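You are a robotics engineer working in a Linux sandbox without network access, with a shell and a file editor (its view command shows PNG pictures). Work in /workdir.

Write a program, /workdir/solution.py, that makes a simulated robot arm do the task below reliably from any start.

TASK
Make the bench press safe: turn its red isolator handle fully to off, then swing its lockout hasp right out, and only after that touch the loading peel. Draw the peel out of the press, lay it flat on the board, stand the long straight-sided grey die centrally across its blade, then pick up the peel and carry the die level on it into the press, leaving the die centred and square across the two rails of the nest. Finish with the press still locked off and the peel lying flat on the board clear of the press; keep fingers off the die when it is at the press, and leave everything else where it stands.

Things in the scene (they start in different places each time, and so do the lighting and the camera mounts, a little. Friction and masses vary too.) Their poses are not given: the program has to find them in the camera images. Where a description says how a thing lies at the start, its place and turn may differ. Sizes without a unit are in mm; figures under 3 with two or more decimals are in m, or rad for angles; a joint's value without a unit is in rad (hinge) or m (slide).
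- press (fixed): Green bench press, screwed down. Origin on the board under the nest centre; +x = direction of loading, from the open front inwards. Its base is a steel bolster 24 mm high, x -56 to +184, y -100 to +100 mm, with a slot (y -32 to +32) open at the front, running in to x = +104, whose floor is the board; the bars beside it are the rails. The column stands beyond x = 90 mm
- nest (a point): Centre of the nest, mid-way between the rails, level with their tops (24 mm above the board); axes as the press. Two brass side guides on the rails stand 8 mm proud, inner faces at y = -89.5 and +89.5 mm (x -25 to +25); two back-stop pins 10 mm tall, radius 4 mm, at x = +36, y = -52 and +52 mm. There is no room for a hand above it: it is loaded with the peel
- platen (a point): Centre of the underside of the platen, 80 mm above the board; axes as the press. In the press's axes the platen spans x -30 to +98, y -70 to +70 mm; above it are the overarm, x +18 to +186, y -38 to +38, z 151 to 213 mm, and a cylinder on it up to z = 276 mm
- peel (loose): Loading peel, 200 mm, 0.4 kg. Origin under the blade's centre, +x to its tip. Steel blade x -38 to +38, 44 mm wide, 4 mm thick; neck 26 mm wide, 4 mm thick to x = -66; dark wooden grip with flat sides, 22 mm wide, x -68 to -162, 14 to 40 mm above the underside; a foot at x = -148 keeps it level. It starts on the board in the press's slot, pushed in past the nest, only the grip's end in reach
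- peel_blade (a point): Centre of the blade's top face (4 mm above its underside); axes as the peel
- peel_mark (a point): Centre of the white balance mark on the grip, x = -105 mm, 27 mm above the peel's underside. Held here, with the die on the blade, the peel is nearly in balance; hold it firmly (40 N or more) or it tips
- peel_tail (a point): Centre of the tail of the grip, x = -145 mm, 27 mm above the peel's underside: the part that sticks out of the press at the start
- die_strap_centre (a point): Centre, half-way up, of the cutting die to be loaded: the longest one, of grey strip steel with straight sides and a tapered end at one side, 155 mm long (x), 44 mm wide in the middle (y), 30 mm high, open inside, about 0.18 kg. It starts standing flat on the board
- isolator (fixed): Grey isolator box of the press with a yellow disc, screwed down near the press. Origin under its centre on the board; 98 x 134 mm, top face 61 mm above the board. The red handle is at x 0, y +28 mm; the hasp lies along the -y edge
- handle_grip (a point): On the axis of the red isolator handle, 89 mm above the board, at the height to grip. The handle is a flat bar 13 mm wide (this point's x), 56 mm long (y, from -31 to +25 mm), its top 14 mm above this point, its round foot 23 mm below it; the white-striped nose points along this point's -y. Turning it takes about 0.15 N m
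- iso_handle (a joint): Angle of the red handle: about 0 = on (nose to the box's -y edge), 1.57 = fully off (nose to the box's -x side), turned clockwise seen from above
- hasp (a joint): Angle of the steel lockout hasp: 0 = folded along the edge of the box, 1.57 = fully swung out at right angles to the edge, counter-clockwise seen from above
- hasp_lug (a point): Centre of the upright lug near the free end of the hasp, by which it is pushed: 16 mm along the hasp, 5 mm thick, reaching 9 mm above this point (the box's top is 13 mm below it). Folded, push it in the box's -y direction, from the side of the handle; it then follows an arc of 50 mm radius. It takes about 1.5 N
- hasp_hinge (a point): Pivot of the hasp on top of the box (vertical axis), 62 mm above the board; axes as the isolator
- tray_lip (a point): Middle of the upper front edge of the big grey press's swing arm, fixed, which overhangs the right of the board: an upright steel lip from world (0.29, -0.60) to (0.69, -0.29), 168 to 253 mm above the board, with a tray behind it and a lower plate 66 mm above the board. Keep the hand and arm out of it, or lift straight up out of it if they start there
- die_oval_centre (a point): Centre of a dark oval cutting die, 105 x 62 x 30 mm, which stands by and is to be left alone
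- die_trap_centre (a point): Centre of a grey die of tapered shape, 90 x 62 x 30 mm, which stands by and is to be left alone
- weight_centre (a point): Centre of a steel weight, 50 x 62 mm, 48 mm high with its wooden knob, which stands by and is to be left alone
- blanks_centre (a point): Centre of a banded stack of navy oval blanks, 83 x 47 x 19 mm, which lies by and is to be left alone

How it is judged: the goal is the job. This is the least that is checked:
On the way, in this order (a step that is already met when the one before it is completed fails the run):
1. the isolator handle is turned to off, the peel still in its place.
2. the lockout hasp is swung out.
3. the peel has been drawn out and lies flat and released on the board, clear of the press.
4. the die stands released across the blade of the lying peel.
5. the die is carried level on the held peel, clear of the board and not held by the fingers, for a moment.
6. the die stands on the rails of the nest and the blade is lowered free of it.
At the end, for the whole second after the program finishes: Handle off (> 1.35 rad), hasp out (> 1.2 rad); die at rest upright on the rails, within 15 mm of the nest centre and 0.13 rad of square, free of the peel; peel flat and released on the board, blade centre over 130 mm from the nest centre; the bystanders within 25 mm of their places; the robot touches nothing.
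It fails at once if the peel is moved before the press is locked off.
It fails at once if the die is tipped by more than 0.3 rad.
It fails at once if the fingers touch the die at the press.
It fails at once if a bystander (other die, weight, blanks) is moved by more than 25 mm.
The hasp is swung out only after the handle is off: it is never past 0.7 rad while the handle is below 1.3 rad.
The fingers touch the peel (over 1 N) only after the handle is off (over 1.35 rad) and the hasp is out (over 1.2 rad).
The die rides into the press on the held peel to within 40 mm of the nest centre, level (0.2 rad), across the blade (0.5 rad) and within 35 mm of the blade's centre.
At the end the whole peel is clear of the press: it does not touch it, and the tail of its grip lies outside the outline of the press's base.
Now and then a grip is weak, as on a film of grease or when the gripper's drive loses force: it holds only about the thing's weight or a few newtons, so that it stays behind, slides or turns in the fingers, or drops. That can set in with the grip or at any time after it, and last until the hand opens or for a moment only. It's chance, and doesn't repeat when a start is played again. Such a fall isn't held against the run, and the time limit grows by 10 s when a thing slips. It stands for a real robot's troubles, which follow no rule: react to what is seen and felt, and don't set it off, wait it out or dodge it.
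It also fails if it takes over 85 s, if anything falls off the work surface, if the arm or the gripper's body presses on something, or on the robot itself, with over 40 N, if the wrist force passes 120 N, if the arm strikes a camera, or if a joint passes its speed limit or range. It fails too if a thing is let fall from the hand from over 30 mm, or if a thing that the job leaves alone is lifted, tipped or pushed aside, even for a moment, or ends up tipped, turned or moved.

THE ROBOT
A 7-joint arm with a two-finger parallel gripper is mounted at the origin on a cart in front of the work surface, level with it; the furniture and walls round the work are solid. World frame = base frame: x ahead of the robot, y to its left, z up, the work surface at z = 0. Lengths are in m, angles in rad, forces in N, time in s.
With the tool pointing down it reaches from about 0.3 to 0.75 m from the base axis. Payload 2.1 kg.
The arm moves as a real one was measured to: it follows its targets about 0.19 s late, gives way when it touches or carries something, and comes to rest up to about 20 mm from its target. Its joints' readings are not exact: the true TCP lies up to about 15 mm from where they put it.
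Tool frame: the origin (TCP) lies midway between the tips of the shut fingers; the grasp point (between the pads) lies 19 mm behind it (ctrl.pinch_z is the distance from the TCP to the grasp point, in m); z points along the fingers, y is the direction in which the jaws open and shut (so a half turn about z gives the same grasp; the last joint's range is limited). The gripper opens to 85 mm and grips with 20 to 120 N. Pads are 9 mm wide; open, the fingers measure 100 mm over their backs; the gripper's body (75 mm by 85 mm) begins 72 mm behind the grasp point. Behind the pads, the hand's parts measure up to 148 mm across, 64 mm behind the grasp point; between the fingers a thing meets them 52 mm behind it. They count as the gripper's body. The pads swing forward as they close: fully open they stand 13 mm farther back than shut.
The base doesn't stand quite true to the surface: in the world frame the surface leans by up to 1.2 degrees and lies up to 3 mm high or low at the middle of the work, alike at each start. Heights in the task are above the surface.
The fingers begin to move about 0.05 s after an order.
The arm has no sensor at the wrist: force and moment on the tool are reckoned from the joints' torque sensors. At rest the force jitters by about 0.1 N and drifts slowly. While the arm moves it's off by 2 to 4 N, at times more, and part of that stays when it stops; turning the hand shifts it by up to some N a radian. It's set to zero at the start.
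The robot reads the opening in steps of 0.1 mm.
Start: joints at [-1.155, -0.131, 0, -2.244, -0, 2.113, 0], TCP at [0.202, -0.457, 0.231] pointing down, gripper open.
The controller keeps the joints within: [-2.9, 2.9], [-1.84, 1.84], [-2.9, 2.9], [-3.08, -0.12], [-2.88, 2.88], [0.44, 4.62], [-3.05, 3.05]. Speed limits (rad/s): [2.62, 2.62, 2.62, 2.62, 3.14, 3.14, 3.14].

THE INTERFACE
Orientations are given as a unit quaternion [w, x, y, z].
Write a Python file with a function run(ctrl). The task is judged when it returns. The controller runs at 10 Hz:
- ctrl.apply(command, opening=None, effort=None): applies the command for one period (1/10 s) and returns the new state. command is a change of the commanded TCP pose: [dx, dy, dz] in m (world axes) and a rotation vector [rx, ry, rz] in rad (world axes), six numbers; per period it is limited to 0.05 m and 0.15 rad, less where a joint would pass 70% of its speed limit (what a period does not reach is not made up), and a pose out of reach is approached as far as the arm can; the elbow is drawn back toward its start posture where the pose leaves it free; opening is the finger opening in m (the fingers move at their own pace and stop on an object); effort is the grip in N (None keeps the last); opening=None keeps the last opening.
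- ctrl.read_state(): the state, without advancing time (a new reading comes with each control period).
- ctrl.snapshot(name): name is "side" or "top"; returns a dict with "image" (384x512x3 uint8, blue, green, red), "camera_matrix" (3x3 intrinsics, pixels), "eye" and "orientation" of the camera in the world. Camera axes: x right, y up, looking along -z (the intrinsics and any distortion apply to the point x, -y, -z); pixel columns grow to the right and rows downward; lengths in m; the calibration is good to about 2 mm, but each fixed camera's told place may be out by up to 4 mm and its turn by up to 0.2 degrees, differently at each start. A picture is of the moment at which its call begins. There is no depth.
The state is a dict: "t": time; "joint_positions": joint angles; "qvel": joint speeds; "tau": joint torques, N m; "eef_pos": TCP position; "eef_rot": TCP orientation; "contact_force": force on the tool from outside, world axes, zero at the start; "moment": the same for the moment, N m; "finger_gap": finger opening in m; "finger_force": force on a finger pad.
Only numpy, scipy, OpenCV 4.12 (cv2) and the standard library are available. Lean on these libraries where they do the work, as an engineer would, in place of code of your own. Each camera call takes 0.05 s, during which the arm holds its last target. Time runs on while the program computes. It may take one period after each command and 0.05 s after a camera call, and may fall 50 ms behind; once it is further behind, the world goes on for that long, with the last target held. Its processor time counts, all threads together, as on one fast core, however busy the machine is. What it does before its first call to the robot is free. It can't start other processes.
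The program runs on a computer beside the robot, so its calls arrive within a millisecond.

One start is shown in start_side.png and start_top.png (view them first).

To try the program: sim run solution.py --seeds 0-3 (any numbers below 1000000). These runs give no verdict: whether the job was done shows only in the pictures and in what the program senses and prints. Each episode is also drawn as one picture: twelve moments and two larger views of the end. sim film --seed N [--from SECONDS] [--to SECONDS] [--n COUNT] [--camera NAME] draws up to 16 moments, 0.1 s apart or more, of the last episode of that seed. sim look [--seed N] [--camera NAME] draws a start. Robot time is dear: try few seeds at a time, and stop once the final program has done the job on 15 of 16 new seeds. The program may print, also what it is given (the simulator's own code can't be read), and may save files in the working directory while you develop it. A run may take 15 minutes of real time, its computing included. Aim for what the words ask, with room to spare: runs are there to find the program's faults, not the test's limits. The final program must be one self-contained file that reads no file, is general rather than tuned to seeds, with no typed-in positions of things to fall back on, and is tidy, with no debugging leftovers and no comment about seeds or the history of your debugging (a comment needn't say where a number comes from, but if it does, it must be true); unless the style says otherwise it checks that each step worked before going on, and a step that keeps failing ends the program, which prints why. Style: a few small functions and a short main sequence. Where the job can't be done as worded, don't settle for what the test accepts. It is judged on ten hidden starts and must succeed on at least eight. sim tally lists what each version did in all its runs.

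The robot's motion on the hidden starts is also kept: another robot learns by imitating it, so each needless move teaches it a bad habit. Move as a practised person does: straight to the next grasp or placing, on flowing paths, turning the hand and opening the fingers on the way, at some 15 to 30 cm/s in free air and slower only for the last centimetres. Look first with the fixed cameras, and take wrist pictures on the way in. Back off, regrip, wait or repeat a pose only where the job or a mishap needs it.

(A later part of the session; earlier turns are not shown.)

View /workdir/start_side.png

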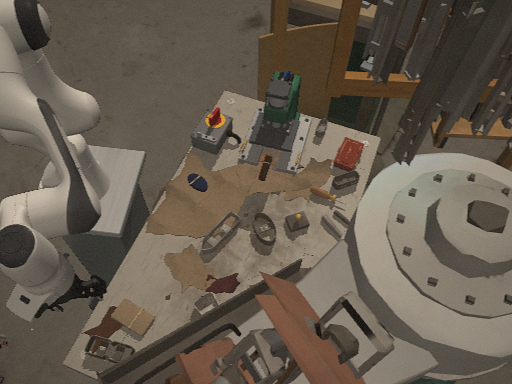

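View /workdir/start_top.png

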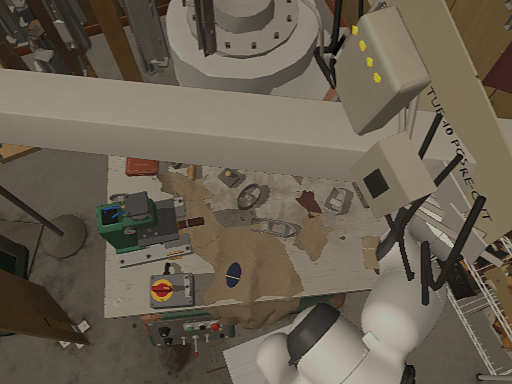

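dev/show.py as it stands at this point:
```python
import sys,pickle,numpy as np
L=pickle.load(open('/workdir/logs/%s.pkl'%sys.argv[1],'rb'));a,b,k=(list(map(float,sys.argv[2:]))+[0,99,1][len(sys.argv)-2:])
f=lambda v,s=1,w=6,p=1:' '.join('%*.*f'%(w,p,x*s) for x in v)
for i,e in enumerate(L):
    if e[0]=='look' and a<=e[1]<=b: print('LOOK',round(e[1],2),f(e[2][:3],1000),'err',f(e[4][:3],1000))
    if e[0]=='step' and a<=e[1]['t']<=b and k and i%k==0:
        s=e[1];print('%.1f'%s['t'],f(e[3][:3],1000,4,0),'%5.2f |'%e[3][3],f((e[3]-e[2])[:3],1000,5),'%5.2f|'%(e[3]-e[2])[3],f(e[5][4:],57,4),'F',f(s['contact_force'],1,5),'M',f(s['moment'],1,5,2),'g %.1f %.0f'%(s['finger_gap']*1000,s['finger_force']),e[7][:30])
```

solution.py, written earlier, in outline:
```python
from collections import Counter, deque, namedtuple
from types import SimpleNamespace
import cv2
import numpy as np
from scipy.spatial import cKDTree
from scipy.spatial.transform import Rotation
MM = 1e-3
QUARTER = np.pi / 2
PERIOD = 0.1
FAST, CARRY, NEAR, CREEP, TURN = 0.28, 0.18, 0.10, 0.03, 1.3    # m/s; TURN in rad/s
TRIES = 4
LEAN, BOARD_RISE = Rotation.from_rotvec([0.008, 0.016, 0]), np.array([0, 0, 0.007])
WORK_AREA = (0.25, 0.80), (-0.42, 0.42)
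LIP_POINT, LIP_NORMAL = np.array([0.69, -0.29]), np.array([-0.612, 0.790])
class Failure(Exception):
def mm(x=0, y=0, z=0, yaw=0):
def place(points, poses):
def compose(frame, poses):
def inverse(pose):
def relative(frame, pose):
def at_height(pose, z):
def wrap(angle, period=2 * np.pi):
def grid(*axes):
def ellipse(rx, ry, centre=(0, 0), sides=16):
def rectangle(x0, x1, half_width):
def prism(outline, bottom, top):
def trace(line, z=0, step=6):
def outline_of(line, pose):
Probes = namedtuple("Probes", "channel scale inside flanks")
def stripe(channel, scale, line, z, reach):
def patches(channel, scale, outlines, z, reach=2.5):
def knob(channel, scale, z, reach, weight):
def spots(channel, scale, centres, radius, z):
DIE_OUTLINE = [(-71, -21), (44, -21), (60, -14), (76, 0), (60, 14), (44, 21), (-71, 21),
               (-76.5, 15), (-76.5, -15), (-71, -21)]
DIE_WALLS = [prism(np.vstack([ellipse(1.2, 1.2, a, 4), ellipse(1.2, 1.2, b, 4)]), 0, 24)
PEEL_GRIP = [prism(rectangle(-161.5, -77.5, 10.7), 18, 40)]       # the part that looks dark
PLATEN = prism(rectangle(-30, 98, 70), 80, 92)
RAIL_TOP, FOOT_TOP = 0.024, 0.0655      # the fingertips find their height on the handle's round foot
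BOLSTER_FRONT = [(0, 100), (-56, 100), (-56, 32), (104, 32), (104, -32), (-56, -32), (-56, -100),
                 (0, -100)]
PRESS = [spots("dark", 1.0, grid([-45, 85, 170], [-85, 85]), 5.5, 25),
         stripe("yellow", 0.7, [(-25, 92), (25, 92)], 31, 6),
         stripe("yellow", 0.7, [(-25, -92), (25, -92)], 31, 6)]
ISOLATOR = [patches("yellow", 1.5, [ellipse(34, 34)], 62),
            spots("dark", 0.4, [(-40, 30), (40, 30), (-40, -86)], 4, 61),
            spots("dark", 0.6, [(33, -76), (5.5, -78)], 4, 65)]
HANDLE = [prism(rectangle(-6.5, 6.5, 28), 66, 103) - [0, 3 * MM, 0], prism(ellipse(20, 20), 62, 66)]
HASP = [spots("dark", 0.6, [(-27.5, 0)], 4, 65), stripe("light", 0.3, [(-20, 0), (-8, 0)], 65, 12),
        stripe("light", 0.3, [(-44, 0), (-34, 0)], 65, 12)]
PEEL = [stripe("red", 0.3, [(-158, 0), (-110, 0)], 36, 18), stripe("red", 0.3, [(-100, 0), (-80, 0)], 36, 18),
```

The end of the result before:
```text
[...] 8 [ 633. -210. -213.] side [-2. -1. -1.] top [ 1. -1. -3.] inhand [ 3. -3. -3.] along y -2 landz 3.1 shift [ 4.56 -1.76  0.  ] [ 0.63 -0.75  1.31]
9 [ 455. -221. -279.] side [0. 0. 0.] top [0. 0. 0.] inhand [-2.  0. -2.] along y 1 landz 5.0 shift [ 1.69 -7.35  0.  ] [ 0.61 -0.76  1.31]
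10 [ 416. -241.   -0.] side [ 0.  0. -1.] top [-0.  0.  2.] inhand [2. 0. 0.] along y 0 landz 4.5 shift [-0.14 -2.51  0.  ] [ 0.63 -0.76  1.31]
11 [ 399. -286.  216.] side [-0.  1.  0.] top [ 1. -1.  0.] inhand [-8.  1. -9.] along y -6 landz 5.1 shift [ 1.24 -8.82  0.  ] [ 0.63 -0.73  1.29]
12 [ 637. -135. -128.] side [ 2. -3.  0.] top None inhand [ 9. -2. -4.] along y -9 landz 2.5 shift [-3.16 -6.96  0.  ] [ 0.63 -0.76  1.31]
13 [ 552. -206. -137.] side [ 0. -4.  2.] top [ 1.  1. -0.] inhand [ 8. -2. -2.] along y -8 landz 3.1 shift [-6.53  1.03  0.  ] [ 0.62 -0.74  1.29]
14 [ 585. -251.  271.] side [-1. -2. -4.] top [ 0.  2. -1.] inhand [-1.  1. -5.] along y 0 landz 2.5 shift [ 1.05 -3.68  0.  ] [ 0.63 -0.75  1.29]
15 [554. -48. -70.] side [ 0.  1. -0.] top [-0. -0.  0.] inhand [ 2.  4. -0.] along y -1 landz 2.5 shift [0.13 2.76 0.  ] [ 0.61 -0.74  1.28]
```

```bash
cd /workdir && cat > dev/t10.py <<'EOF'
import sys,pickle,time;sys.path.insert(0,'/workdir')
from solution import *
rows=[]
def crop(shot,v,c,pts,R=45,k=6):
    c=v.pixels(c).round();im=cv2.resize(cv2.getRectSubPix(shot['image'],(2*R+1,2*R+1),tuple(c)),None,fx=k,fy=k,interpolation=cv2.INTER_CUBIC)
    im=np.uint8(255*(im/255.)**.8)
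    for P,col in pts:
        for p in v.pixels(P): cv2.circle(im,tuple(((p-c+R+.5)*k).round().astype(int)),1,col,-1)
    return im
for n in (11,12,13):
  L=pickle.load(open('/workdir/logs/%s.pkl'%n,'rb'));sc=[e for e in L if e[0]=='scene'][0][1]
  P=[e for e in L if e[0]=='pic']; side,top=View(P[0][2]),View(P[1][2]); top.eye+=sc['top_shift'];d=sc['die']
  pts=[(place(trace(DIE_OUTLINE,z)[0],d),c) for z,c in((0,(0,255,0)),(24,(0,0,255)))]
  row=[crop(P[0][2],side,d[:3],pts),crop(P[1][2],top,d[:3],pts)];last=None
  for e in L:
    if e[0]=='pic': shot=e[2];st=e[3]
    if e[0]=='step': last=e
    if e[0]=='look' and last and 'pick_up<stand_die' in last[7] and len(row)==2:
        v=View(shot);pose=e[2]+e[4]-e[3];turn=LEAN.inv()*Rotation.from_quat(np.roll(st['eef_rot'],-1))
        so,co=([turn.apply(p)+pose[:3] for p in g] for g in hand_solids(st['finger_gap']))
        o=v.silhouette('dark',1.2,so,pose,.07,co)
        row.append(crop(shot,v,pose[:3]+[0,0,.02],pts+[(place(o.inside,pose),(255,255,0))]))
  rows.append(np.hstack(row))
cv2.imwrite('/tmp/a.png',np.vstack(rows))
EOF
python3 dev/t10.py
```

View /tmp/a.png

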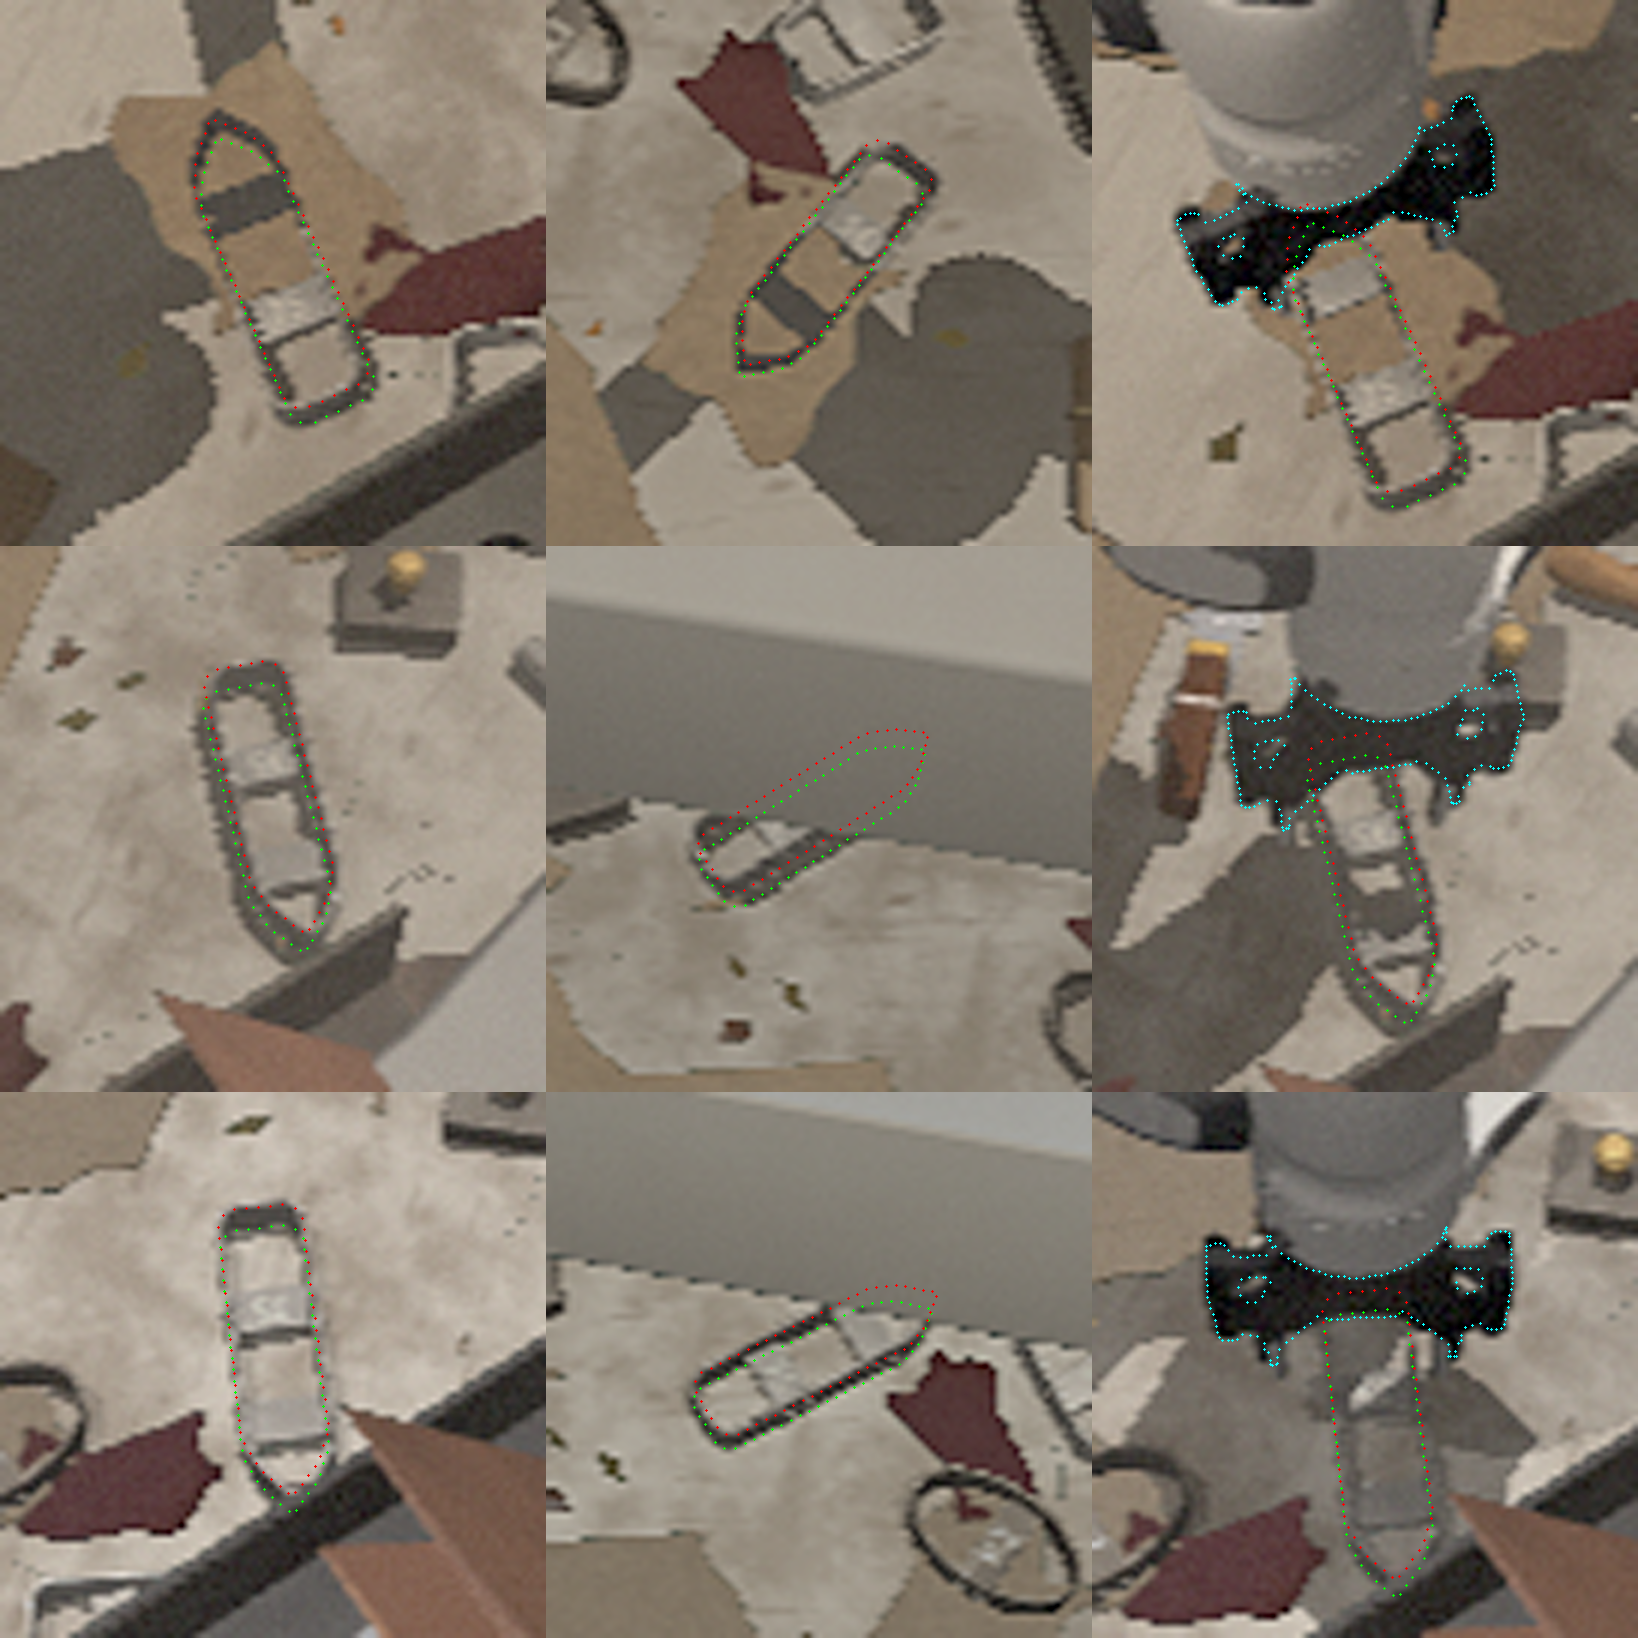

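```bash
cd /workdir && rm -f dev/inj/*; INJ="[('draw_peel',1.0,99,0.0220),('stand_die',1.4,0.6,0.0441),('load_die',0.0,99,0.0218),('load_die',2.3,0.5,0.0219)]" python3 dev/mk.py && sim run dev/rec.py --seeds 104-107
```

```text
seed 104: ran (50.52 s, 1.72 s of it while the program computed)
  peaks (forces smoothed over 0.04 s; joint_speed as a share of its limit): {'wrist_N': 11.08, 'joint_speed': 0.45}
  printed:
      1.1 s  turn_handle
    INJECT ('stand_die', 1.4, 0.6, 0.0441)
      9.5 s  swing_hasp
     14.6 s  draw_peel
          put_down [3. 2. 0. 1.]
          spot_peel [ 4.  5.  0. -0.]
     19.9 s  stand_die
          spot_peel [ 2.  2.  0. -1.]
          spot_die [ 4.  0.  0. -4.]
          put_down [-3.  0.  0.  0.]
          spot_die [-0.  0.  0.  1.]
          spot_peel [ 0. -1.  0. -1.]
     27.5 s  load_die
          put_down None
     31.8 s  look_again
          spot_seated_die None
     34.6 s  load_die
          spot_peel [-2.  5.  0.  2.]
          peel_pitch -0.03
          spot_peel [-2.  2.  0. -1.]
          peel_pitch -0.12
          put_down [3. 0. 0. 0.]
          spot_peel [ 4.  1.  0. -2.]
          spot_seated_die [-4.  2.  0. -3.]
    done: the press is locked off, the die is in the nest and the peel lies clear
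    done at 47.4167
    log 18
seed 105: stopped at 26.36 s: the arm or the gripper's body pressed on something with over 40 N (gripper body/arm wrist3 on press_c18) (26.36 s, 0.94 s of it while the program computed)
  peaks (forces smoothed over 0.04 s; joint_speed as a share of its limit): {'wrist_N': 42.24, 'joint_speed': 0.76}
  printed:
      1.0 s  turn_handle
    INJECT ('load_die', 2.3, 0.5, 0.0219)
      9.6 s  swing_hasp
     14.6 s  swing_hasp
     19.4 s  draw_peel
          put_down [2. 2. 0. 1.]
          spot_peel [-2.  7.  0.  2.]
     24.8 s  stand_die
seed 106: ran (55.87 s, 1.42 s of it while the program computed)
  peaks (forces smoothed over 0.04 s; joint_speed as a share of its limit): {'wrist_N': 30.06, 'joint_speed': 0.57}
  printed:
      1.0 s  turn_handle
    INJECT ('load_die', 0.0, 99, 0.0218)
      9.2 s  swing_hasp
     14.4 s  draw_peel
          put_down [ 2. -4.  0. -0.]
          spot_peel [ 1. 13.  0.  8.]
     20.2 s  stand_die
          spot_peel [ 3. -2.  0. -5.]
          spot_die [-1. -1.  0.  1.]
          put_down [-4. -2.  0.  0.]
          spot_die [ 1.  2.  0. -2.]
          spot_peel [0. 0. 0. 0.]
     27.1 s  load_die
          spot_peel [ 2. -5.  0. -6.]
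          spot_peel [ 1.  1.  0. -1.]
          put_down [ 1. -1.  0. -1.]
     34.7 s  look_again
          spot_seated_die None
     37.2 s  draw_peel
          put_down [ 0. -3.  0.  0.]
          spot_peel [4. 2. 0. 1.]
     45.2 s  stand_die
          spot_die [-0. -2.  0. -0.]
     48.4 s  stand_die
          spot_die [-0. -0.  0. -0.]
     50.1 s  stand_die
          spot_die [2. 0. 0. 0.]
    stopped: stand_die has not worked in 4 tries
    done at 51.9667
    log 17
seed 107: ran (41.51 s, 1.16 s of it while the program computed)
  peaks (forces smoothed over 0.04 s; joint_speed as a share of its limit): {'wrist_N': 12.76, 'joint_speed': 0.49}
  printed:
      1.1 s  turn_handle
    INJECT ('draw_peel', 1.0, 99, 0.022)
      9.4 s  swing_hasp
     14.5 s  draw_peel
          put_down None
          spot_peel [3. 7. 0. 1.]
     19.4 s  stand_die
          spot_peel [ 4. -1.  0. -1.]
          spot_die [4. 1. 0. 1.]
          put_down [3. 0. 0. 0.]
          spot_die [ 0. -1.  0.  0.]
          spot_peel [0. 0. 0. 0.]
     27.4 s  load_die
          spot_peel [ 1.  0.  0. -1.]
          peel_pitch 0.09
          spot_peel [ 1.  1.  0. -1.]
          peel_pitch 0.03
          put_down [1. 2. 0. 0.]
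          spot_peel [ 4. -0.  0. -1.]
          spot_seated_die [-0.  2.  0. -2.]
    done: the press is locked off, the die is in the nest and the peel lies clear
    done at 38.5083
    log 16
seed 104 drawn, picture: /workdir/pics/film_41_104.png
seed 105 drawn, picture: /workdir/pics/film_41_105.png
seed 106 drawn, picture: /workdir/pics/film_41_106.png
seed 107 drawn, picture: /workdir/pics/film_41_107.png
4 run
```

```bash
cd /workdir && ls logs; sim film --seed 105 --from 24.8 --to 26.4 --n 8; sim film --seed 105 --from 10 --to 19 --n 16 --camera top; sim look --seed 105 --camera side;  python3 dev/show.py 17 27 52 2
```

View /workdir/pics/film_41_105.png

```text
0.pkl
1.pkl
10.pkl
11.pkl
12.pkl
13.pkl
14.pkl
15.pkl
16.pkl
17.pkl
18.pkl
2.pkl
3.pkl
4.pkl
5.pkl
6.pkl
7.pkl
8.pkl
9.pkl
picture: /workdir/pics/part_1_105.png
picture: /workdir/pics/part_2_105.png
picture: /workdir/pics/look_3.png
27.0  595   30   44 -0.48 |   2.9   0.5 -21.2 -0.00|  0.1 -0.8 F  -1.7  -1.1  -0.7 M -0.05  0.06  0.19 g 66.0 0 move<rise<let_go<put_down<g<st
LOOK 27.11  594.0   29.9   58.3 err   -6.5   -4.3   -6.4
27.3  593   30   71 -0.48 |   5.2   8.4   6.0 -0.13|  0.3 -0.7 F  -0.7  -0.4   1.4 M -0.01  0.11  0.10 g 60.0 0 move<pick_up<load_die
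27.5  587   29   68 -0.45 |   8.2  22.8   3.2 -0.36|  0.4 -0.2 F  -0.9  -1.0   1.7 M -0.00  0.26  0.18 g 46.0 0 move<pick_up<load_die
27.7  580   19   62 -0.28 |   9.6  28.7  -2.6 -0.46|  0.7  0.7 F  -1.4  -1.6   2.3 M -0.02  0.41  0.23 g 46.0 0 move<pick_up<load_die
27.9  574    1   61 -0.02 |  12.3  25.5  -4.3 -0.47|  0.8  1.1 F  -0.3  -0.6   1.5 M -0.07  0.27  0.03 g 46.0 0 move<pick_up<load_die
28.1  568  -17   63  0.25 |  14.7  23.5  -2.1 -0.46|  0.8  0.8 F  -3.0  -1.1   0.7 M -0.10  0.25 -0.03 g 46.0 0 move<pick_up<load_die
28.3  560  -30   65  0.52 |  15.0  25.3  -0.1 -0.45|  0.8  0.5 F  -1.5  -1.8   1.1 M -0.23  0.25  0.06 g 46.0 0 move<pick_up<load_die
28.5  551  -44   65  0.79 |  10.2  19.3   0.3 -0.32|  0.7  0.4 F  -0.0  -3.4   1.0 M -0.38  0.12  0.23 g 46.0 0 move<pick_up<load_die
28.7  543  -57   65  0.99 |   2.8   6.0  -0.1 -0.11|  0.6  0.3 F  -1.8  -3.2   2.2 M -0.56  0.30 -0.02 g 46.0 0 move<pick_up<load_die
LOOK 28.66  543.2  -57.3   64.9 err   -5.7   -2.8   -6.4
28.9  541  -61   64  1.10 |   0.9   2.1  18.1 -0.01|  0.4  0.1 F  -1.6  -4.3   2.1 M -0.63  0.24 -0.03 g 46.0 0 move<descend<pick_up<load_die
29.1  542  -62   59  1.11 |   1.3   1.7  33.1  0.00|  0.1 -0.2 F  -0.1  -3.8   2.8 M -0.59  0.16  0.13 g 46.0 0 move<descend<pick_up<load_die
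29.3  541  -61   41  1.11 |   0.8   2.4  34.3  0.01|  0.2 -0.3 F  -2.0  -6.0   3.2 M -0.81  0.32 -0.04 g 46.0 0 move<descend<pick_up<load_die
29.5  540  -61   18  1.11 |  -0.6   2.5  11.2  0.01|  0.3 -0.0 F  -1.1  -4.8   0.8 M -0.55  0.19  0.04 g 46.0 0 move<descend<pick_up<load_die
29.7  539  -62    6  1.11 |  -1.9   1.5  -0.7  0.01|  0.3  0.2 F  -2.1  -4.3   2.9 M -0.78  0.32 -0.07 g 46.0 0 move<descend<pick_up<load_die
29.9  540  -63    7  1.11 |  -0.6   0.4  -0.4  0.01|  0.1 -0.0 F  -1.9  -4.2   2.8 M -0.68  0.21 -0.11 g 25.1 0 grip<pick_up<load_die
30.1  541  -63    7  1.11 |   0.1   0.1  -0.1  0.01| -0.0 -0.1 F  -3.3  -4.9   3.5 M -0.64  0.49 -0.07 g 21.9 8 grip<pick_up<load_die
30.3  541  -63    7  1.11 |   0.2  -0.1 -34.8  0.01| -0.1 -0.1 F  -2.9  -5.5  -1.5 M -0.64  0.33 -0.06 g 21.9 7 move<<genexpr><carry<load_die
30.5  541  -64   13  1.11 |   0.9  -0.4 -28.7  0.01| -0.2 -0.3 F  -1.4  -5.2  -6.6 M -0.29  0.08  0.04 g 21.8 4 move<<genexpr><carry<load_die
30.7  542  -65   31  1.11 |   1.1  -1.6 -10.6  0.01| -0.5 -0.4 F  -0.7  -4.5  -4.9 M -0.29  0.06  0.10 g 21.8 3 move<<genexpr><carry<load_die
30.9  542  -65   41  1.12 | -32.9 -14.5  -1.3 -0.22| -0.6 -0.5 F  -2.1  -6.4  -6.3 M -0.46  0.11 -0.10 g 21.8 3 move<<genexpr><carry<load_die
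31.1  552  -60   42  1.20 | -57.4 -23.1  -0.4 -0.37| -0.6 -0.3 F  -4.2  -7.4  -3.9 M -0.77  0.49 -0.21 g 21.8 3 move<<genexpr><carry<load_die
31.3  582  -47   42  1.38 | -27.1  -9.8  -0.3 -0.19|  0.1 -0.3 F  -2.6  -6.9  -3.5 M -0.80  0.23 -0.34 g 21.8 3 move<<genexpr><carry<load_die
LOOK 31.41  596.7  -39.7   41.1 err   -6.4   -3.7   -6.4
31.6  608  -35   41  1.54 |  -1.1   2.3  -1.4 -0.03|  0.5 -0.1 F  -2.2  -5.8  -2.9 M -0.76  0.16 -0.47 g 21.8 3 peel_is_level<load_die
LOOK 31.56  608.4  -34.8   40.5 err   -6.6   -3.3   -6.4
31.8  611  -34   41  1.57 |  10.3   6.2  -0.8  0.05|  0.6  0.1 F  -2.7  -5.7  -4.0 M -0.68  0.18 -0.51 g 21.8 3 move<<genexpr><carry<load_die
32.0  609  -36   41  1.56 |  25.7  10.4  -1.4  0.17|  0.5  0.2 F  -1.0  -5.4  -2.4 M -0.64 -0.05 -0.39 g 21.8 3 move<<genexpr><carry<load_die
32.2  594  -46   41  1.50 |  27.7   7.8  -1.1  0.22| -0.1  1.1 F  -0.3  -5.2  -2.8 M -0.57 -0.09 -0.13 g 21.8 4 move<<genexpr><carry<load_die
32.4  575  -54   44  1.38 |  25.4   5.8   1.9  0.22| -0.6  1.2 F  -0.5  -5.2  -3.8 M -0.52  0.03 -0.03 g 21.8 3 move<<genexpr><carry<load_die
32.6  556  -59   44  1.26 |  15.9   4.5   2.2  0.15| -0.5  0.9 F  -1.7  -4.2  -3.5 M -0.47  0.14 -0.06 g 21.8 3 move<<genexpr><carry<load_die
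32.8  543  -62   43  1.16 |   2.2   1.1   0.8  0.06| -0.4  0.5 F  -1.1  -5.5  -1.9 M -0.64  0.14  0.10 g 21.8 3 move<<genexpr><carry<load_die
33.0  539  -63   41  1.12 |  -3.3  -0.9  17.4 -0.02| -0.2  0.1 F  -0.5  -5.7  -2.5 M -0.58  0.12  0.19 g 21.8 3 move<descend<touch_down<put_do
33.2  541  -63   37  1.12 |  -1.7  -0.7  22.4 -0.04| -0.2 -0.4 F  -1.9  -6.8  -1.1 M -0.79  0.22  0.01 g 21.8 3 move<descend<touch_down<put_do
33.4  541  -61   23  1.12 |  -1.7   0.9   7.9 -0.04| -0.2 -0.3 F  -2.1  -6.2  -1.9 M -0.78  0.25 -0.04 g 21.8 3 move<descend<touch_down<put_do
33.6  540  -61   13  1.14 |  -2.3   1.1   3.6 -0.02| -0.1  0.1 F  -2.1  -4.7  -2.5 M -0.62  0.23 -0.08 g 21.8 3 move<touch_down<put_down<g<loa
33.8  543  -61   13  1.15 |  -0.1   0.9   9.2 -0.01| -0.1 -0.0 F  -2.2  -4.5  -1.2 M -0.72  0.30 -0.13 g 21.8 3 move<touch_down<put_down<g<loa
34.0  544  -61   13  1.15 |   0.9  -0.1  -0.0  0.00| -0.1 -0.2 F  -3.5  -4.3   2.2 M -0.65  0.39 -0.29 g 27.9 0 release<let_go<put_down<g<load
34.2  549  -62   16  1.15 |   5.6  -0.6 -14.3  0.00| -0.2 -0.7 F  -3.8  -3.8   2.5 M -0.59  0.42 -0.35 g 44.0 0 move<rise<let_go<put_down<g<lo
34.4  551  -62   21  1.15 |   8.2  -0.9 -43.6  0.00| -0.2 -1.1 F  -2.7  -5.3  -1.9 M -0.28  0.22 -0.17 g 44.0 0 move<rise<let_go<put_down<g<lo
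34.6  550  -62   43  1.15 |   6.6  -0.9 -21.6  0.00| -0.3 -0.9 F  -1.2  -4.7  -1.0 M -0.27  0.12  0.01 g 44.0 0 move<rise<let_go<put_down<g<lo
34.8  548  -62   68  1.15 |   4.5  -0.7 -15.6  0.00| -0.3 -0.8 F  -2.2  -5.1   0.8 M -0.39  0.23 -0.11 g 44.0 0 move<rise<look_again
35.0  544  -61   76  1.15 |   0.8  -0.1 -44.1  0.00| -0.2 -0.4 F  -1.6  -5.5   0.4 M -0.55  0.21  0.00 g 44.0 0 move<rise<look_again
35.2  540  -61   92  1.15 |  14.9  21.1 -33.2  0.06| -0.1  0.1 F  -2.8  -7.1  -0.7 M -0.53  0.25 -0.10 g 44.0 0 move<look_again
35.4  535  -67  120  1.14 |  46.4  56.4 -17.1  0.17| -0.1  0.0 F  -0.8  -3.9   0.3 M -0.25  0.08 -0.00 g 44.0 0 move<look_again
35.6  515  -97  136  1.07 |  63.2  67.4 -12.2  0.22| -0.1  0.1 F   0.4  -1.8   0.8 M -0.23  0.06  0.08 g 44.0 0 move<look_again
35.8  478 -144  143  0.94 |  62.6  62.0 -16.2  0.21|  0.2  0.3 F  -1.0  -4.1   1.2 M -0.44  0.16  0.11 g 44.0 0 move<look_again
36.0  440 -184  151  0.81 |  60.6  63.2 -19.6  0.20|  0.7  0.1 F  -1.9  -4.4   0.1 M -0.39  0.21  0.15 g 44.0 0 move<look_again
36.2  405 -219  161  0.69 |  61.6  69.2 -20.4  0.20|  0.9 -0.2 F  -0.5  -3.5   1.1 M -0.36  0.19  0.22 g 44.0 0 move<look_again
36.4  369 -259  172  0.57 |  62.3  71.1 -20.4  0.20|  0.6 -0.4 F  -2.4  -2.4  -0.7 M -0.16  0.18  0.05 g 44.0 0 move<look_again
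36.6  332 -301  182  0.45 |  61.8  70.6 -21.4  0.20|  0.2 -0.5 F  -1.0  -2.0   1.0 M -0.21  0.23  0.08 g 44.0 0 move<look_again
36.8  294 -340  190  0.33 |  59.7  72.3 -24.7  0.21|  0.0 -0.7 F  -1.7  -3.3   1.9 M -0.35  0.43  0.26 g 44.0 0 move<look_again
37.0  257 -380  203  0.21 |  59.9  74.1 -22.5  0.21| -0.2 -1.0 F  -3.5  -1.4   0.2 M -0.12  0.38  0.03 g 44.0 0 move<look_again
37.2  222 -419  219  0.09 |  24.9  34.8  -7.2  0.09| -0.6 -1.1 F  -2.2  -1.6   0.8 M -0.12  0.27  0.08 g 44.0 0 move<look_again
LOOK 37.21  222.5 -419.1  218.7 err   -0.9    2.7   -6.4
37.9  206 -441  222  0.02 |  -9.0  -6.6   5.0 -0.04| -0.5  0.0 F  -3.6  -1.9   1.0 M -0.15  0.41  0.16 g 46.0 0 move<pick_up<draw_peel
38.1  208 -439  222  0.02 | -40.9 -42.3  21.6 -0.16| -0.3  0.2 F  -4.1  -2.7   2.7 M -0.24  0.64  0.17 g 46.0 0 move<pick_up<draw_peel
38.3  228 -419  214  0.08 | -56.1 -60.2  30.1 -0.22|  0.3  1.1 F  -4.9  -3.4   1.8 M -0.28  0.58  0.20 g 46.0 0 move<pick_up<draw_peel
38.5  261 -384  194  0.20 | -57.5 -63.1  27.2 -0.22|  0.6  2.0 F  -3.9  -4.3   2.0 M -0.43  0.52  0.36 g 46.0 0 move<pick_up<draw_peel
38.7  298 -345  174  0.33 | -54.7 -62.3  24.2 -0.21|  0.3  1.6 F  -3.7  -3.6   2.8 M -0.46  0.60  0.21 g 46.0 0 move<pick_up<draw_peel
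38.9  331 -307  159  0.45 | -56.5 -62.3  26.2 -0.20| -0.1  0.7 F  -3.5  -4.7   2.0 M -0.49  0.46  0.25 g 46.0 0 move<pick_up<draw_peel
39.1  363 -269  146  0.57 | -59.1 -63.2  29.9 -0.20| -0.4  0.0 F  -3.8  -4.5   2.0 M -0.51  0.53  0.11 g 46.0 0 move<pick_up<draw_peel
39.3  396 -232  128  0.69 | -60.9 -63.6  29.2 -0.20| -0.5 -0.3 F  -3.3  -4.5   1.2 M -0.47  0.41  0.03 g 46.0 0 move<pick_up<draw_peel
39.5  428 -193  108  0.81 | -63.2 -62.9  26.3 -0.20| -0.4 -0.2 F  -4.4  -6.0   0.5 M -0.54  0.44  0.01 g 46.0 0 move<pick_up<draw_peel
39.7  464 -155   92  0.93 | -61.4 -63.0  26.9 -0.21|  0.0 -0.3 F  -4.1  -5.7   2.8 M -0.74  0.56 -0.15 g 46.0 0 move<pick_up<draw_peel
39.9  500 -117   77  1.03 | -26.1 -25.1  11.9 -0.10|  0.7 -0.3 F  -1.6  -5.7   3.1 M -0.82  0.33  0.02 g 46.0 0 move<pick_up<draw_peel
40.1  521  -94   68  1.11 |  -4.6  -2.2   2.7 -0.03|  0.8 -0.1 F  -2.4  -6.8  -0.6 M -0.56  0.23 -0.11 g 46.0 0 move<pick_up<draw_peel
LOOK 40.07  521.3  -94.1   67.7 err   -5.6   -2.9   -6.4
40.3  523  -97   68  1.13 |  -3.2  -5.6  22.2 -0.01|  0.6 -0.3 F  -2.7  -4.2   0.9 M -0.44  0.28 -0.18 g 46.0 0 move<descend<pick_up<draw_peel
40.5  522  -98   61  1.13 |  -4.2  -6.4  35.1  0.00|  0.4  0.0 F  -1.0  -5.0   4.4 M -0.86  0.25  0.07 g 46.0 0 move<descend<pick_up<draw_peel
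40.7  523  -95   41  1.14 |  -2.9  -3.3  34.4  0.01|  0.3  0.2 F  -2.3  -4.6   1.6 M -0.57  0.27 -0.10 g 46.0 0 move<descend<pick_up<draw_peel
40.9  523  -93   18  1.15 |  -2.8  -1.1  11.4  0.02|  0.4  0.3 F  -2.5  -6.4   2.9 M -0.91  0.33 -0.08 g 46.0 0 move<descend<pick_up<draw_peel
41.1  524  -93    7  1.14 |  -2.3  -0.8   0.2  0.01|  0.3  0.3 F  -2.0  -4.2   2.6 M -0.72  0.29 -0.06 g 46.0 0 move<descend<pick_up<draw_peel
41.3  527  -93    9  1.14 |   1.3  -1.3   1.6  0.01|  0.1  0.1 F  -2.8  -4.3   0.7 M -0.44  0.32 -0.23 g 25.1 0 grip<pick_up<draw_peel
41.5  528  -94    9  1.14 |   2.5  -1.7   2.3  0.01| -0.1 -0.0 F  -4.0  -4.2  -0.5 M -0.18  0.30 -0.29 g 19.1 88 grip<pick_up<draw_peel
41.7  528  -94    9  1.14 |   2.6  -1.7  -9.9  0.01| -0.2 -0.0 F  -3.4  -5.0  -1.4 M -0.28  0.21 -0.24 g 19.1 88 move<<genexpr><carry<lay_peel_
41.9  529  -94   11  1.14 |   3.0  -1.8 -39.0  0.01| -0.3 -0.2 F  -2.6  -3.6  -5.3 M -0.30  0.20 -0.17 g 19.1 88 move<<genexpr><carry<lay_peel_
42.1  528  -95   25  1.14 |  -8.7   7.2 -40.5 -0.10| -0.5 -0.0 F  -2.9  -4.7  -6.6 M -0.38  0.26 -0.14 g 19.1 88 move<<genexpr><carry<lay_peel_
42.3  530  -98   51  1.16 | -27.9  24.9 -14.6 -0.28| -0.9 -0.1 F  -4.4  -4.8  -3.5 M -0.50  0.47 -0.29 g 19.1 88 move<<genexpr><carry<lay_peel_
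42.5  544 -108   66  1.30 | -24.5  25.0   1.1 -0.25| -1.1 -0.5 F  -2.0  -3.1  -3.4 M -0.38  0.23 -0.18 g 19.1 88 move<<genexpr><carry<lay_peel_
42.7  559 -127   67  1.45 |  -9.1   5.7   1.4 -0.10| -0.9 -0.3 F  -0.6  -5.8  -3.9 M -0.72  0.08 -0.14 g 19.1 88 move<<genexpr><carry<lay_peel_
42.9  566 -138   61  1.53 |  -1.7  -5.5  15.2 -0.02| -0.5  0.1 F  -1.6  -5.4  -2.0 M -0.99  0.11 -0.27 g 19.1 88 move<descend<touch_down<put_do
43.1  566 -136   53  1.55 |  -1.9  -3.2  26.2 -0.00| -0.1  0.6 F  -1.7  -4.9  -0.6 M -1.04  0.08 -0.26 g 19.1 88 move<descend<touch_down<put_do
43.3  564 -133   38  1.55 |  -3.7   0.2  21.2  0.00|  0.3  1.2 F   0.0  -5.9  -2.3 M -0.97 -0.06 -0.05 g 19.1 88 move<descend<touch_down<put_do
43.5  566 -131   23  1.55 |  -1.8   2.0   5.4  0.00|  0.4  0.9 F  -1.9  -6.3  -2.4 M -1.12  0.10 -0.33 g 19.1 88 move<descend<touch_down<put_do
43.7  568 -131   17  1.55 |   0.0   2.2   5.1  0.00|  0.4  0.6 F  -1.8  -6.4  -1.4 M -1.18  0.08 -0.31 g 19.1 88 move<touch_down<put_down<g<lay
43.9  570 -131   17  1.55 |   1.9   1.4  10.9  0.00|  0.3  0.2 F  -1.2  -6.2  -1.9 M -1.05  0.06 -0.23 g 19.1 88 move<touch_down<put_down<g<lay
44.1  571 -132   15  1.55 |   2.7   0.5  13.5  0.00|  0.2  0.0 F  -0.5  -5.0  -2.0 M -0.91 -0.00 -0.12 g 19.1 88 move<touch_down<put_down<g<lay
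44.3  571 -132   10  1.55 |   2.7   0.4   8.6  0.00|  0.1 -0.1 F  -1.0  -6.2   1.7 M -0.95  0.23 -0.16 g 19.1 89 move<touch_down<put_down<g<lay
44.5  571 -132   10  1.55 |   3.0   0.4   8.6  0.00|  0.0 -0.2 F  -1.5  -6.0   3.2 M -0.77  0.40 -0.18 g 19.1 89 move<touch_down<put_down<g<lay
44.7  572 -133   10  1.55 |   0.4  -0.1   0.1 -0.00|  0.0 -0.3 F  -0.9  -6.0   0.8 M -0.62  0.11 -0.18 g 40.0 0 release<let_go<put_down<g<lay_
44.9  575 -133   16  1.55 |   3.5  -0.5 -31.1 -0.00| -0.0 -0.8 F  -2.0  -5.1  -1.4 M -0.34  0.26 -0.32 g 44.0 0 move<rise<let_go<put_down<g<la
45.1  575 -133   32  1.55 |   4.2  -0.9 -32.9 -0.00| -0.2 -1.1 F  -0.5  -5.7  -1.1 M -0.46  0.12 -0.16 g 44.0 0 move<rise<let_go<put_down<g<la
LOOK 45.22  574.2 -133.5   46.1 err   -6.0   -1.2   -6.4
45.4  572 -132   65  1.55 |  -2.1 -14.5   0.5  0.12| -0.3 -0.8 F  -1.0  -6.4  -0.3 M -0.39  0.17 -0.24 g 49.9 0 move<pick_up<stand_die
45.6  572 -126   72  1.52 |  -8.8 -40.2   6.9  0.34| -0.0 -0.8 F  -1.3  -6.8   1.1 M -0.71  0.13 -0.25 g 68.0 0 move<pick_up<stand_die
45.8  573 -106   67  1.36 | -13.9 -50.5   1.5  0.43|  0.2 -0.2 F  -1.4  -7.9   2.5 M -0.99  0.17 -0.13 g 68.0 0 move<pick_up<stand_die
46.0  577  -72   62  1.12 | -16.5 -47.0  -2.6  0.44|  0.1  0.2 F  -2.4  -6.2   0.2 M -0.59  0.27 -0.03 g 68.0 0 move<pick_up<stand_die
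46.2  584  -39   63  0.87 | -15.3 -45.5  -2.0  0.43| -0.1 -0.1 F  -3.4  -6.6   1.1 M -0.62  0.39  0.08 g 68.0 0 move<pick_up<stand_die
46.4  594  -12   65  0.61 | -11.9 -49.5  -0.5  0.43| -0.2 -0.6 F  -3.4  -5.7   1.2 M -0.47  0.39  0.20 g 68.0 0 move<pick_up<stand_die
46.6  602   15   64  0.36 | -10.3 -52.7  -0.7  0.42| -0.3 -0.7 F  -2.8  -4.5   1.8 M -0.41  0.44  0.27 g 68.0 0 move<pick_up<stand_die
46.8  608   46   64  0.11 | -10.3 -52.9  -1.2  0.42| -0.3 -0.5 F  -4.1  -4.0   0.8 M -0.29  0.44  0.35 g 68.0 0 move<pick_up<stand_die
47.0  614   76   64 -0.12 |  -4.3 -22.4  -1.0  0.19| -0.4 -0.3 F  -2.7  -3.6   0.9 M -0.20  0.30  0.47 g 68.0 0 move<pick_up<stand_die
LOOK 47.07  616.5   88.1   64.2 err   -6.4   -4.4   -6.4
47.2  618   94   65 -0.28 |  -0.8  -4.5   9.4  0.03| -0.5 -0.1 F  -2.4  -1.2   0.7 M -0.02  0.26  0.26 g 68.0 0 move<descend<pick_up<stand_die
47.4  619   94   62 -0.31 |   0.5  -4.9  26.1 -0.00| -0.5  0.1 F  -3.2  -1.5   1.8 M -0.03  0.39  0.23 g 68.0 0 move<descend<pick_up<stand_die
47.6  616   92   48 -0.32 |  -2.5  -6.3  31.9 -0.00| -0.7  0.9 F  -2.4  -2.5   2.8 M -0.08  0.47  0.34 g 68.0 0 move<descend<pick_up<stand_die
47.8  617   93   27 -0.32 |  -1.9  -5.9  20.6 -0.00| -0.7  0.9 F  -5.1 -15.7  18.2 M -2.90  1.36  0.60 g 68.0 0 move<descend<pick_up<stand_die
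48.0  618   91   16 -0.32 |   1.2  -1.6 -29.9 -0.00| -0.6  0.8 F  -3.0  -1.5   0.7 M -0.02  0.43  0.24 g 66.0 0 move<rise<let_go<pick_up<stand
48.2  624   93   30 -0.32 |   6.9   0.4 -35.3 -0.00| -0.1 -0.3 F  -2.3  -1.0  -0.8 M -0.06  0.07  0.18 g 66.0 0 move<rise<let_go<pick_up<stand
48.4  625   95   57 -0.32 |   8.1   2.6  -8.4 -0.00|  0.4 -0.9 F  -2.5  -0.7   0.3 M -0.01  0.16  0.14 g 66.0 0 move<rise<let_go<pick_up<stand
LOOK 48.42  624.9   95.4   56.6 err   -5.8   -5.0   -6.4
LOOK 48.57  622.6   95.3   70.6 err   -5.6   -5.3   -6.4
48.7  620   96   71 -0.32 |   0.3  -4.4  16.0 -0.01|  0.8 -0.6 F  -1.2  -1.5   1.6 M -0.06  0.26  0.19 g 68.0 0 move<descend<pick_up<stand_die
48.9  615   99   63 -0.32 |  -4.7  -1.0  27.8 -0.00|  0.8  0.1 F  -1.2  -2.1   2.1 M -0.10  0.25  0.29 g 68.0 0 move<descend<pick_up<stand_die
49.1  611  102   46 -0.31 |  -8.1   1.5  30.4 -0.00|  0.6  1.0 F  -3.2  -1.1   4.0 M  0.04  0.69  0.21 g 68.0 0 move<descend<pick_up<stand_die
49.3  613  101   30 -0.31 |  -6.0   1.0  24.3  0.00|  0.4  0.8 F  -2.6  -1.0   3.2 M  0.05  0.32  0.16 g 68.0 0 move<descend<pick_up<stand_die
49.5  618  101   29 -0.31 |   1.5   0.7   0.8  0.00|  0.4  0.1 F -13.2  -7.2  18.6 M -0.65  2.57  0.71 g 66.1 10 release<let_go<pick_up<stand_d
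49.7  618  101   30 -0.31 |   2.0   0.2 -34.6  0.00|  0.2 -0.0 F  -6.1  -1.6   3.5 M  0.06  0.94  0.36 g 66.0 1 move<rise<let_go<pick_up<stand
49.9  621  100   36 -0.32 |   4.2  -0.4 -29.5 -0.00| -0.0 -0.5 F  -1.9  -1.5   0.6 M -0.04  0.27  0.20 g 66.0 0 move<rise<let_go<pick_up<stand
50.1  621  101   52 -0.32 |   4.8   0.1 -12.6 -0.00|  0.0 -0.7 F  -3.2  -1.5  -0.8 M -0.09  0.11  0.23 g 66.0 0 move<rise<let_go<pick_up<stand
LOOK 50.12  621.2  100.9   52.4 err   -6.2   -5.5   -6.4
LOOK 50.27  620.0  101.4   61.4 err   -6.4   -4.4   -6.4
50.4  619  102   62 -0.32 |  -1.3   2.1   7.0  0.00|  0.1 -0.5 F  -2.3  -1.1  -0.1 M -0.03  0.17  0.20 g 68.0 0 move<descend<pick_up<stand_die
50.6  618  101   60 -0.32 |  -2.2   1.1  24.5  0.00|  0.1 -0.3 F  -2.7  -0.7   1.8 M  0.03  0.36  0.09 g 68.0 0 move<descend<pick_up<stand_die
50.8  615  100   47 -0.32 |  -4.8  -0.6  31.1 -0.00| -0.1  0.7 F  -2.6  -2.0   2.3 M -0.08  0.43  0.33 g 68.0 0 move<descend<pick_up<stand_die
51.0  616   99   30 -0.32 |  -3.8  -1.6  23.7 -0.00| -0.2  0.7 F  -1.4  -0.6   3.9 M  0.25  0.35  0.10 g 68.0 0 move<descend<pick_up<stand_die
51.2  619   99   30 -0.32 |   1.2   0.7   0.4  0.00| -0.0  0.3 F  -6.2  -3.3  13.3 M  0.05  1.24  0.39 g 66.1 1 release<let_go<pick_up<stand_d
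51.4  620   99   30 -0.32 |   1.6   0.7 -35.1  0.00| -0.0  0.2 F  -3.9  -1.9   3.1 M -0.02  0.63  0.30 g 66.0 0 move<rise<let_go<pick_up<stand
51.6  622   99   36 -0.32 |   4.1   1.0 -29.1  0.00| -0.0 -0.3 F  -2.9   0.0  -1.8 M  0.02  0.04  0.05 g 66.0 0 move<rise<let_go<pick_up<stand
51.8  623  100   54 -0.32 |   5.3   1.5 -11.0  0.00|  0.1 -0.7 F  -2.5  -1.5   0.2 M -0.09  0.17  0.25 g 66.0 0 move<rise<let_go<pick_up<stand
LOOK 51.82  623.3   99.9   54.0 err   -6.1   -5.1   -6.4
```

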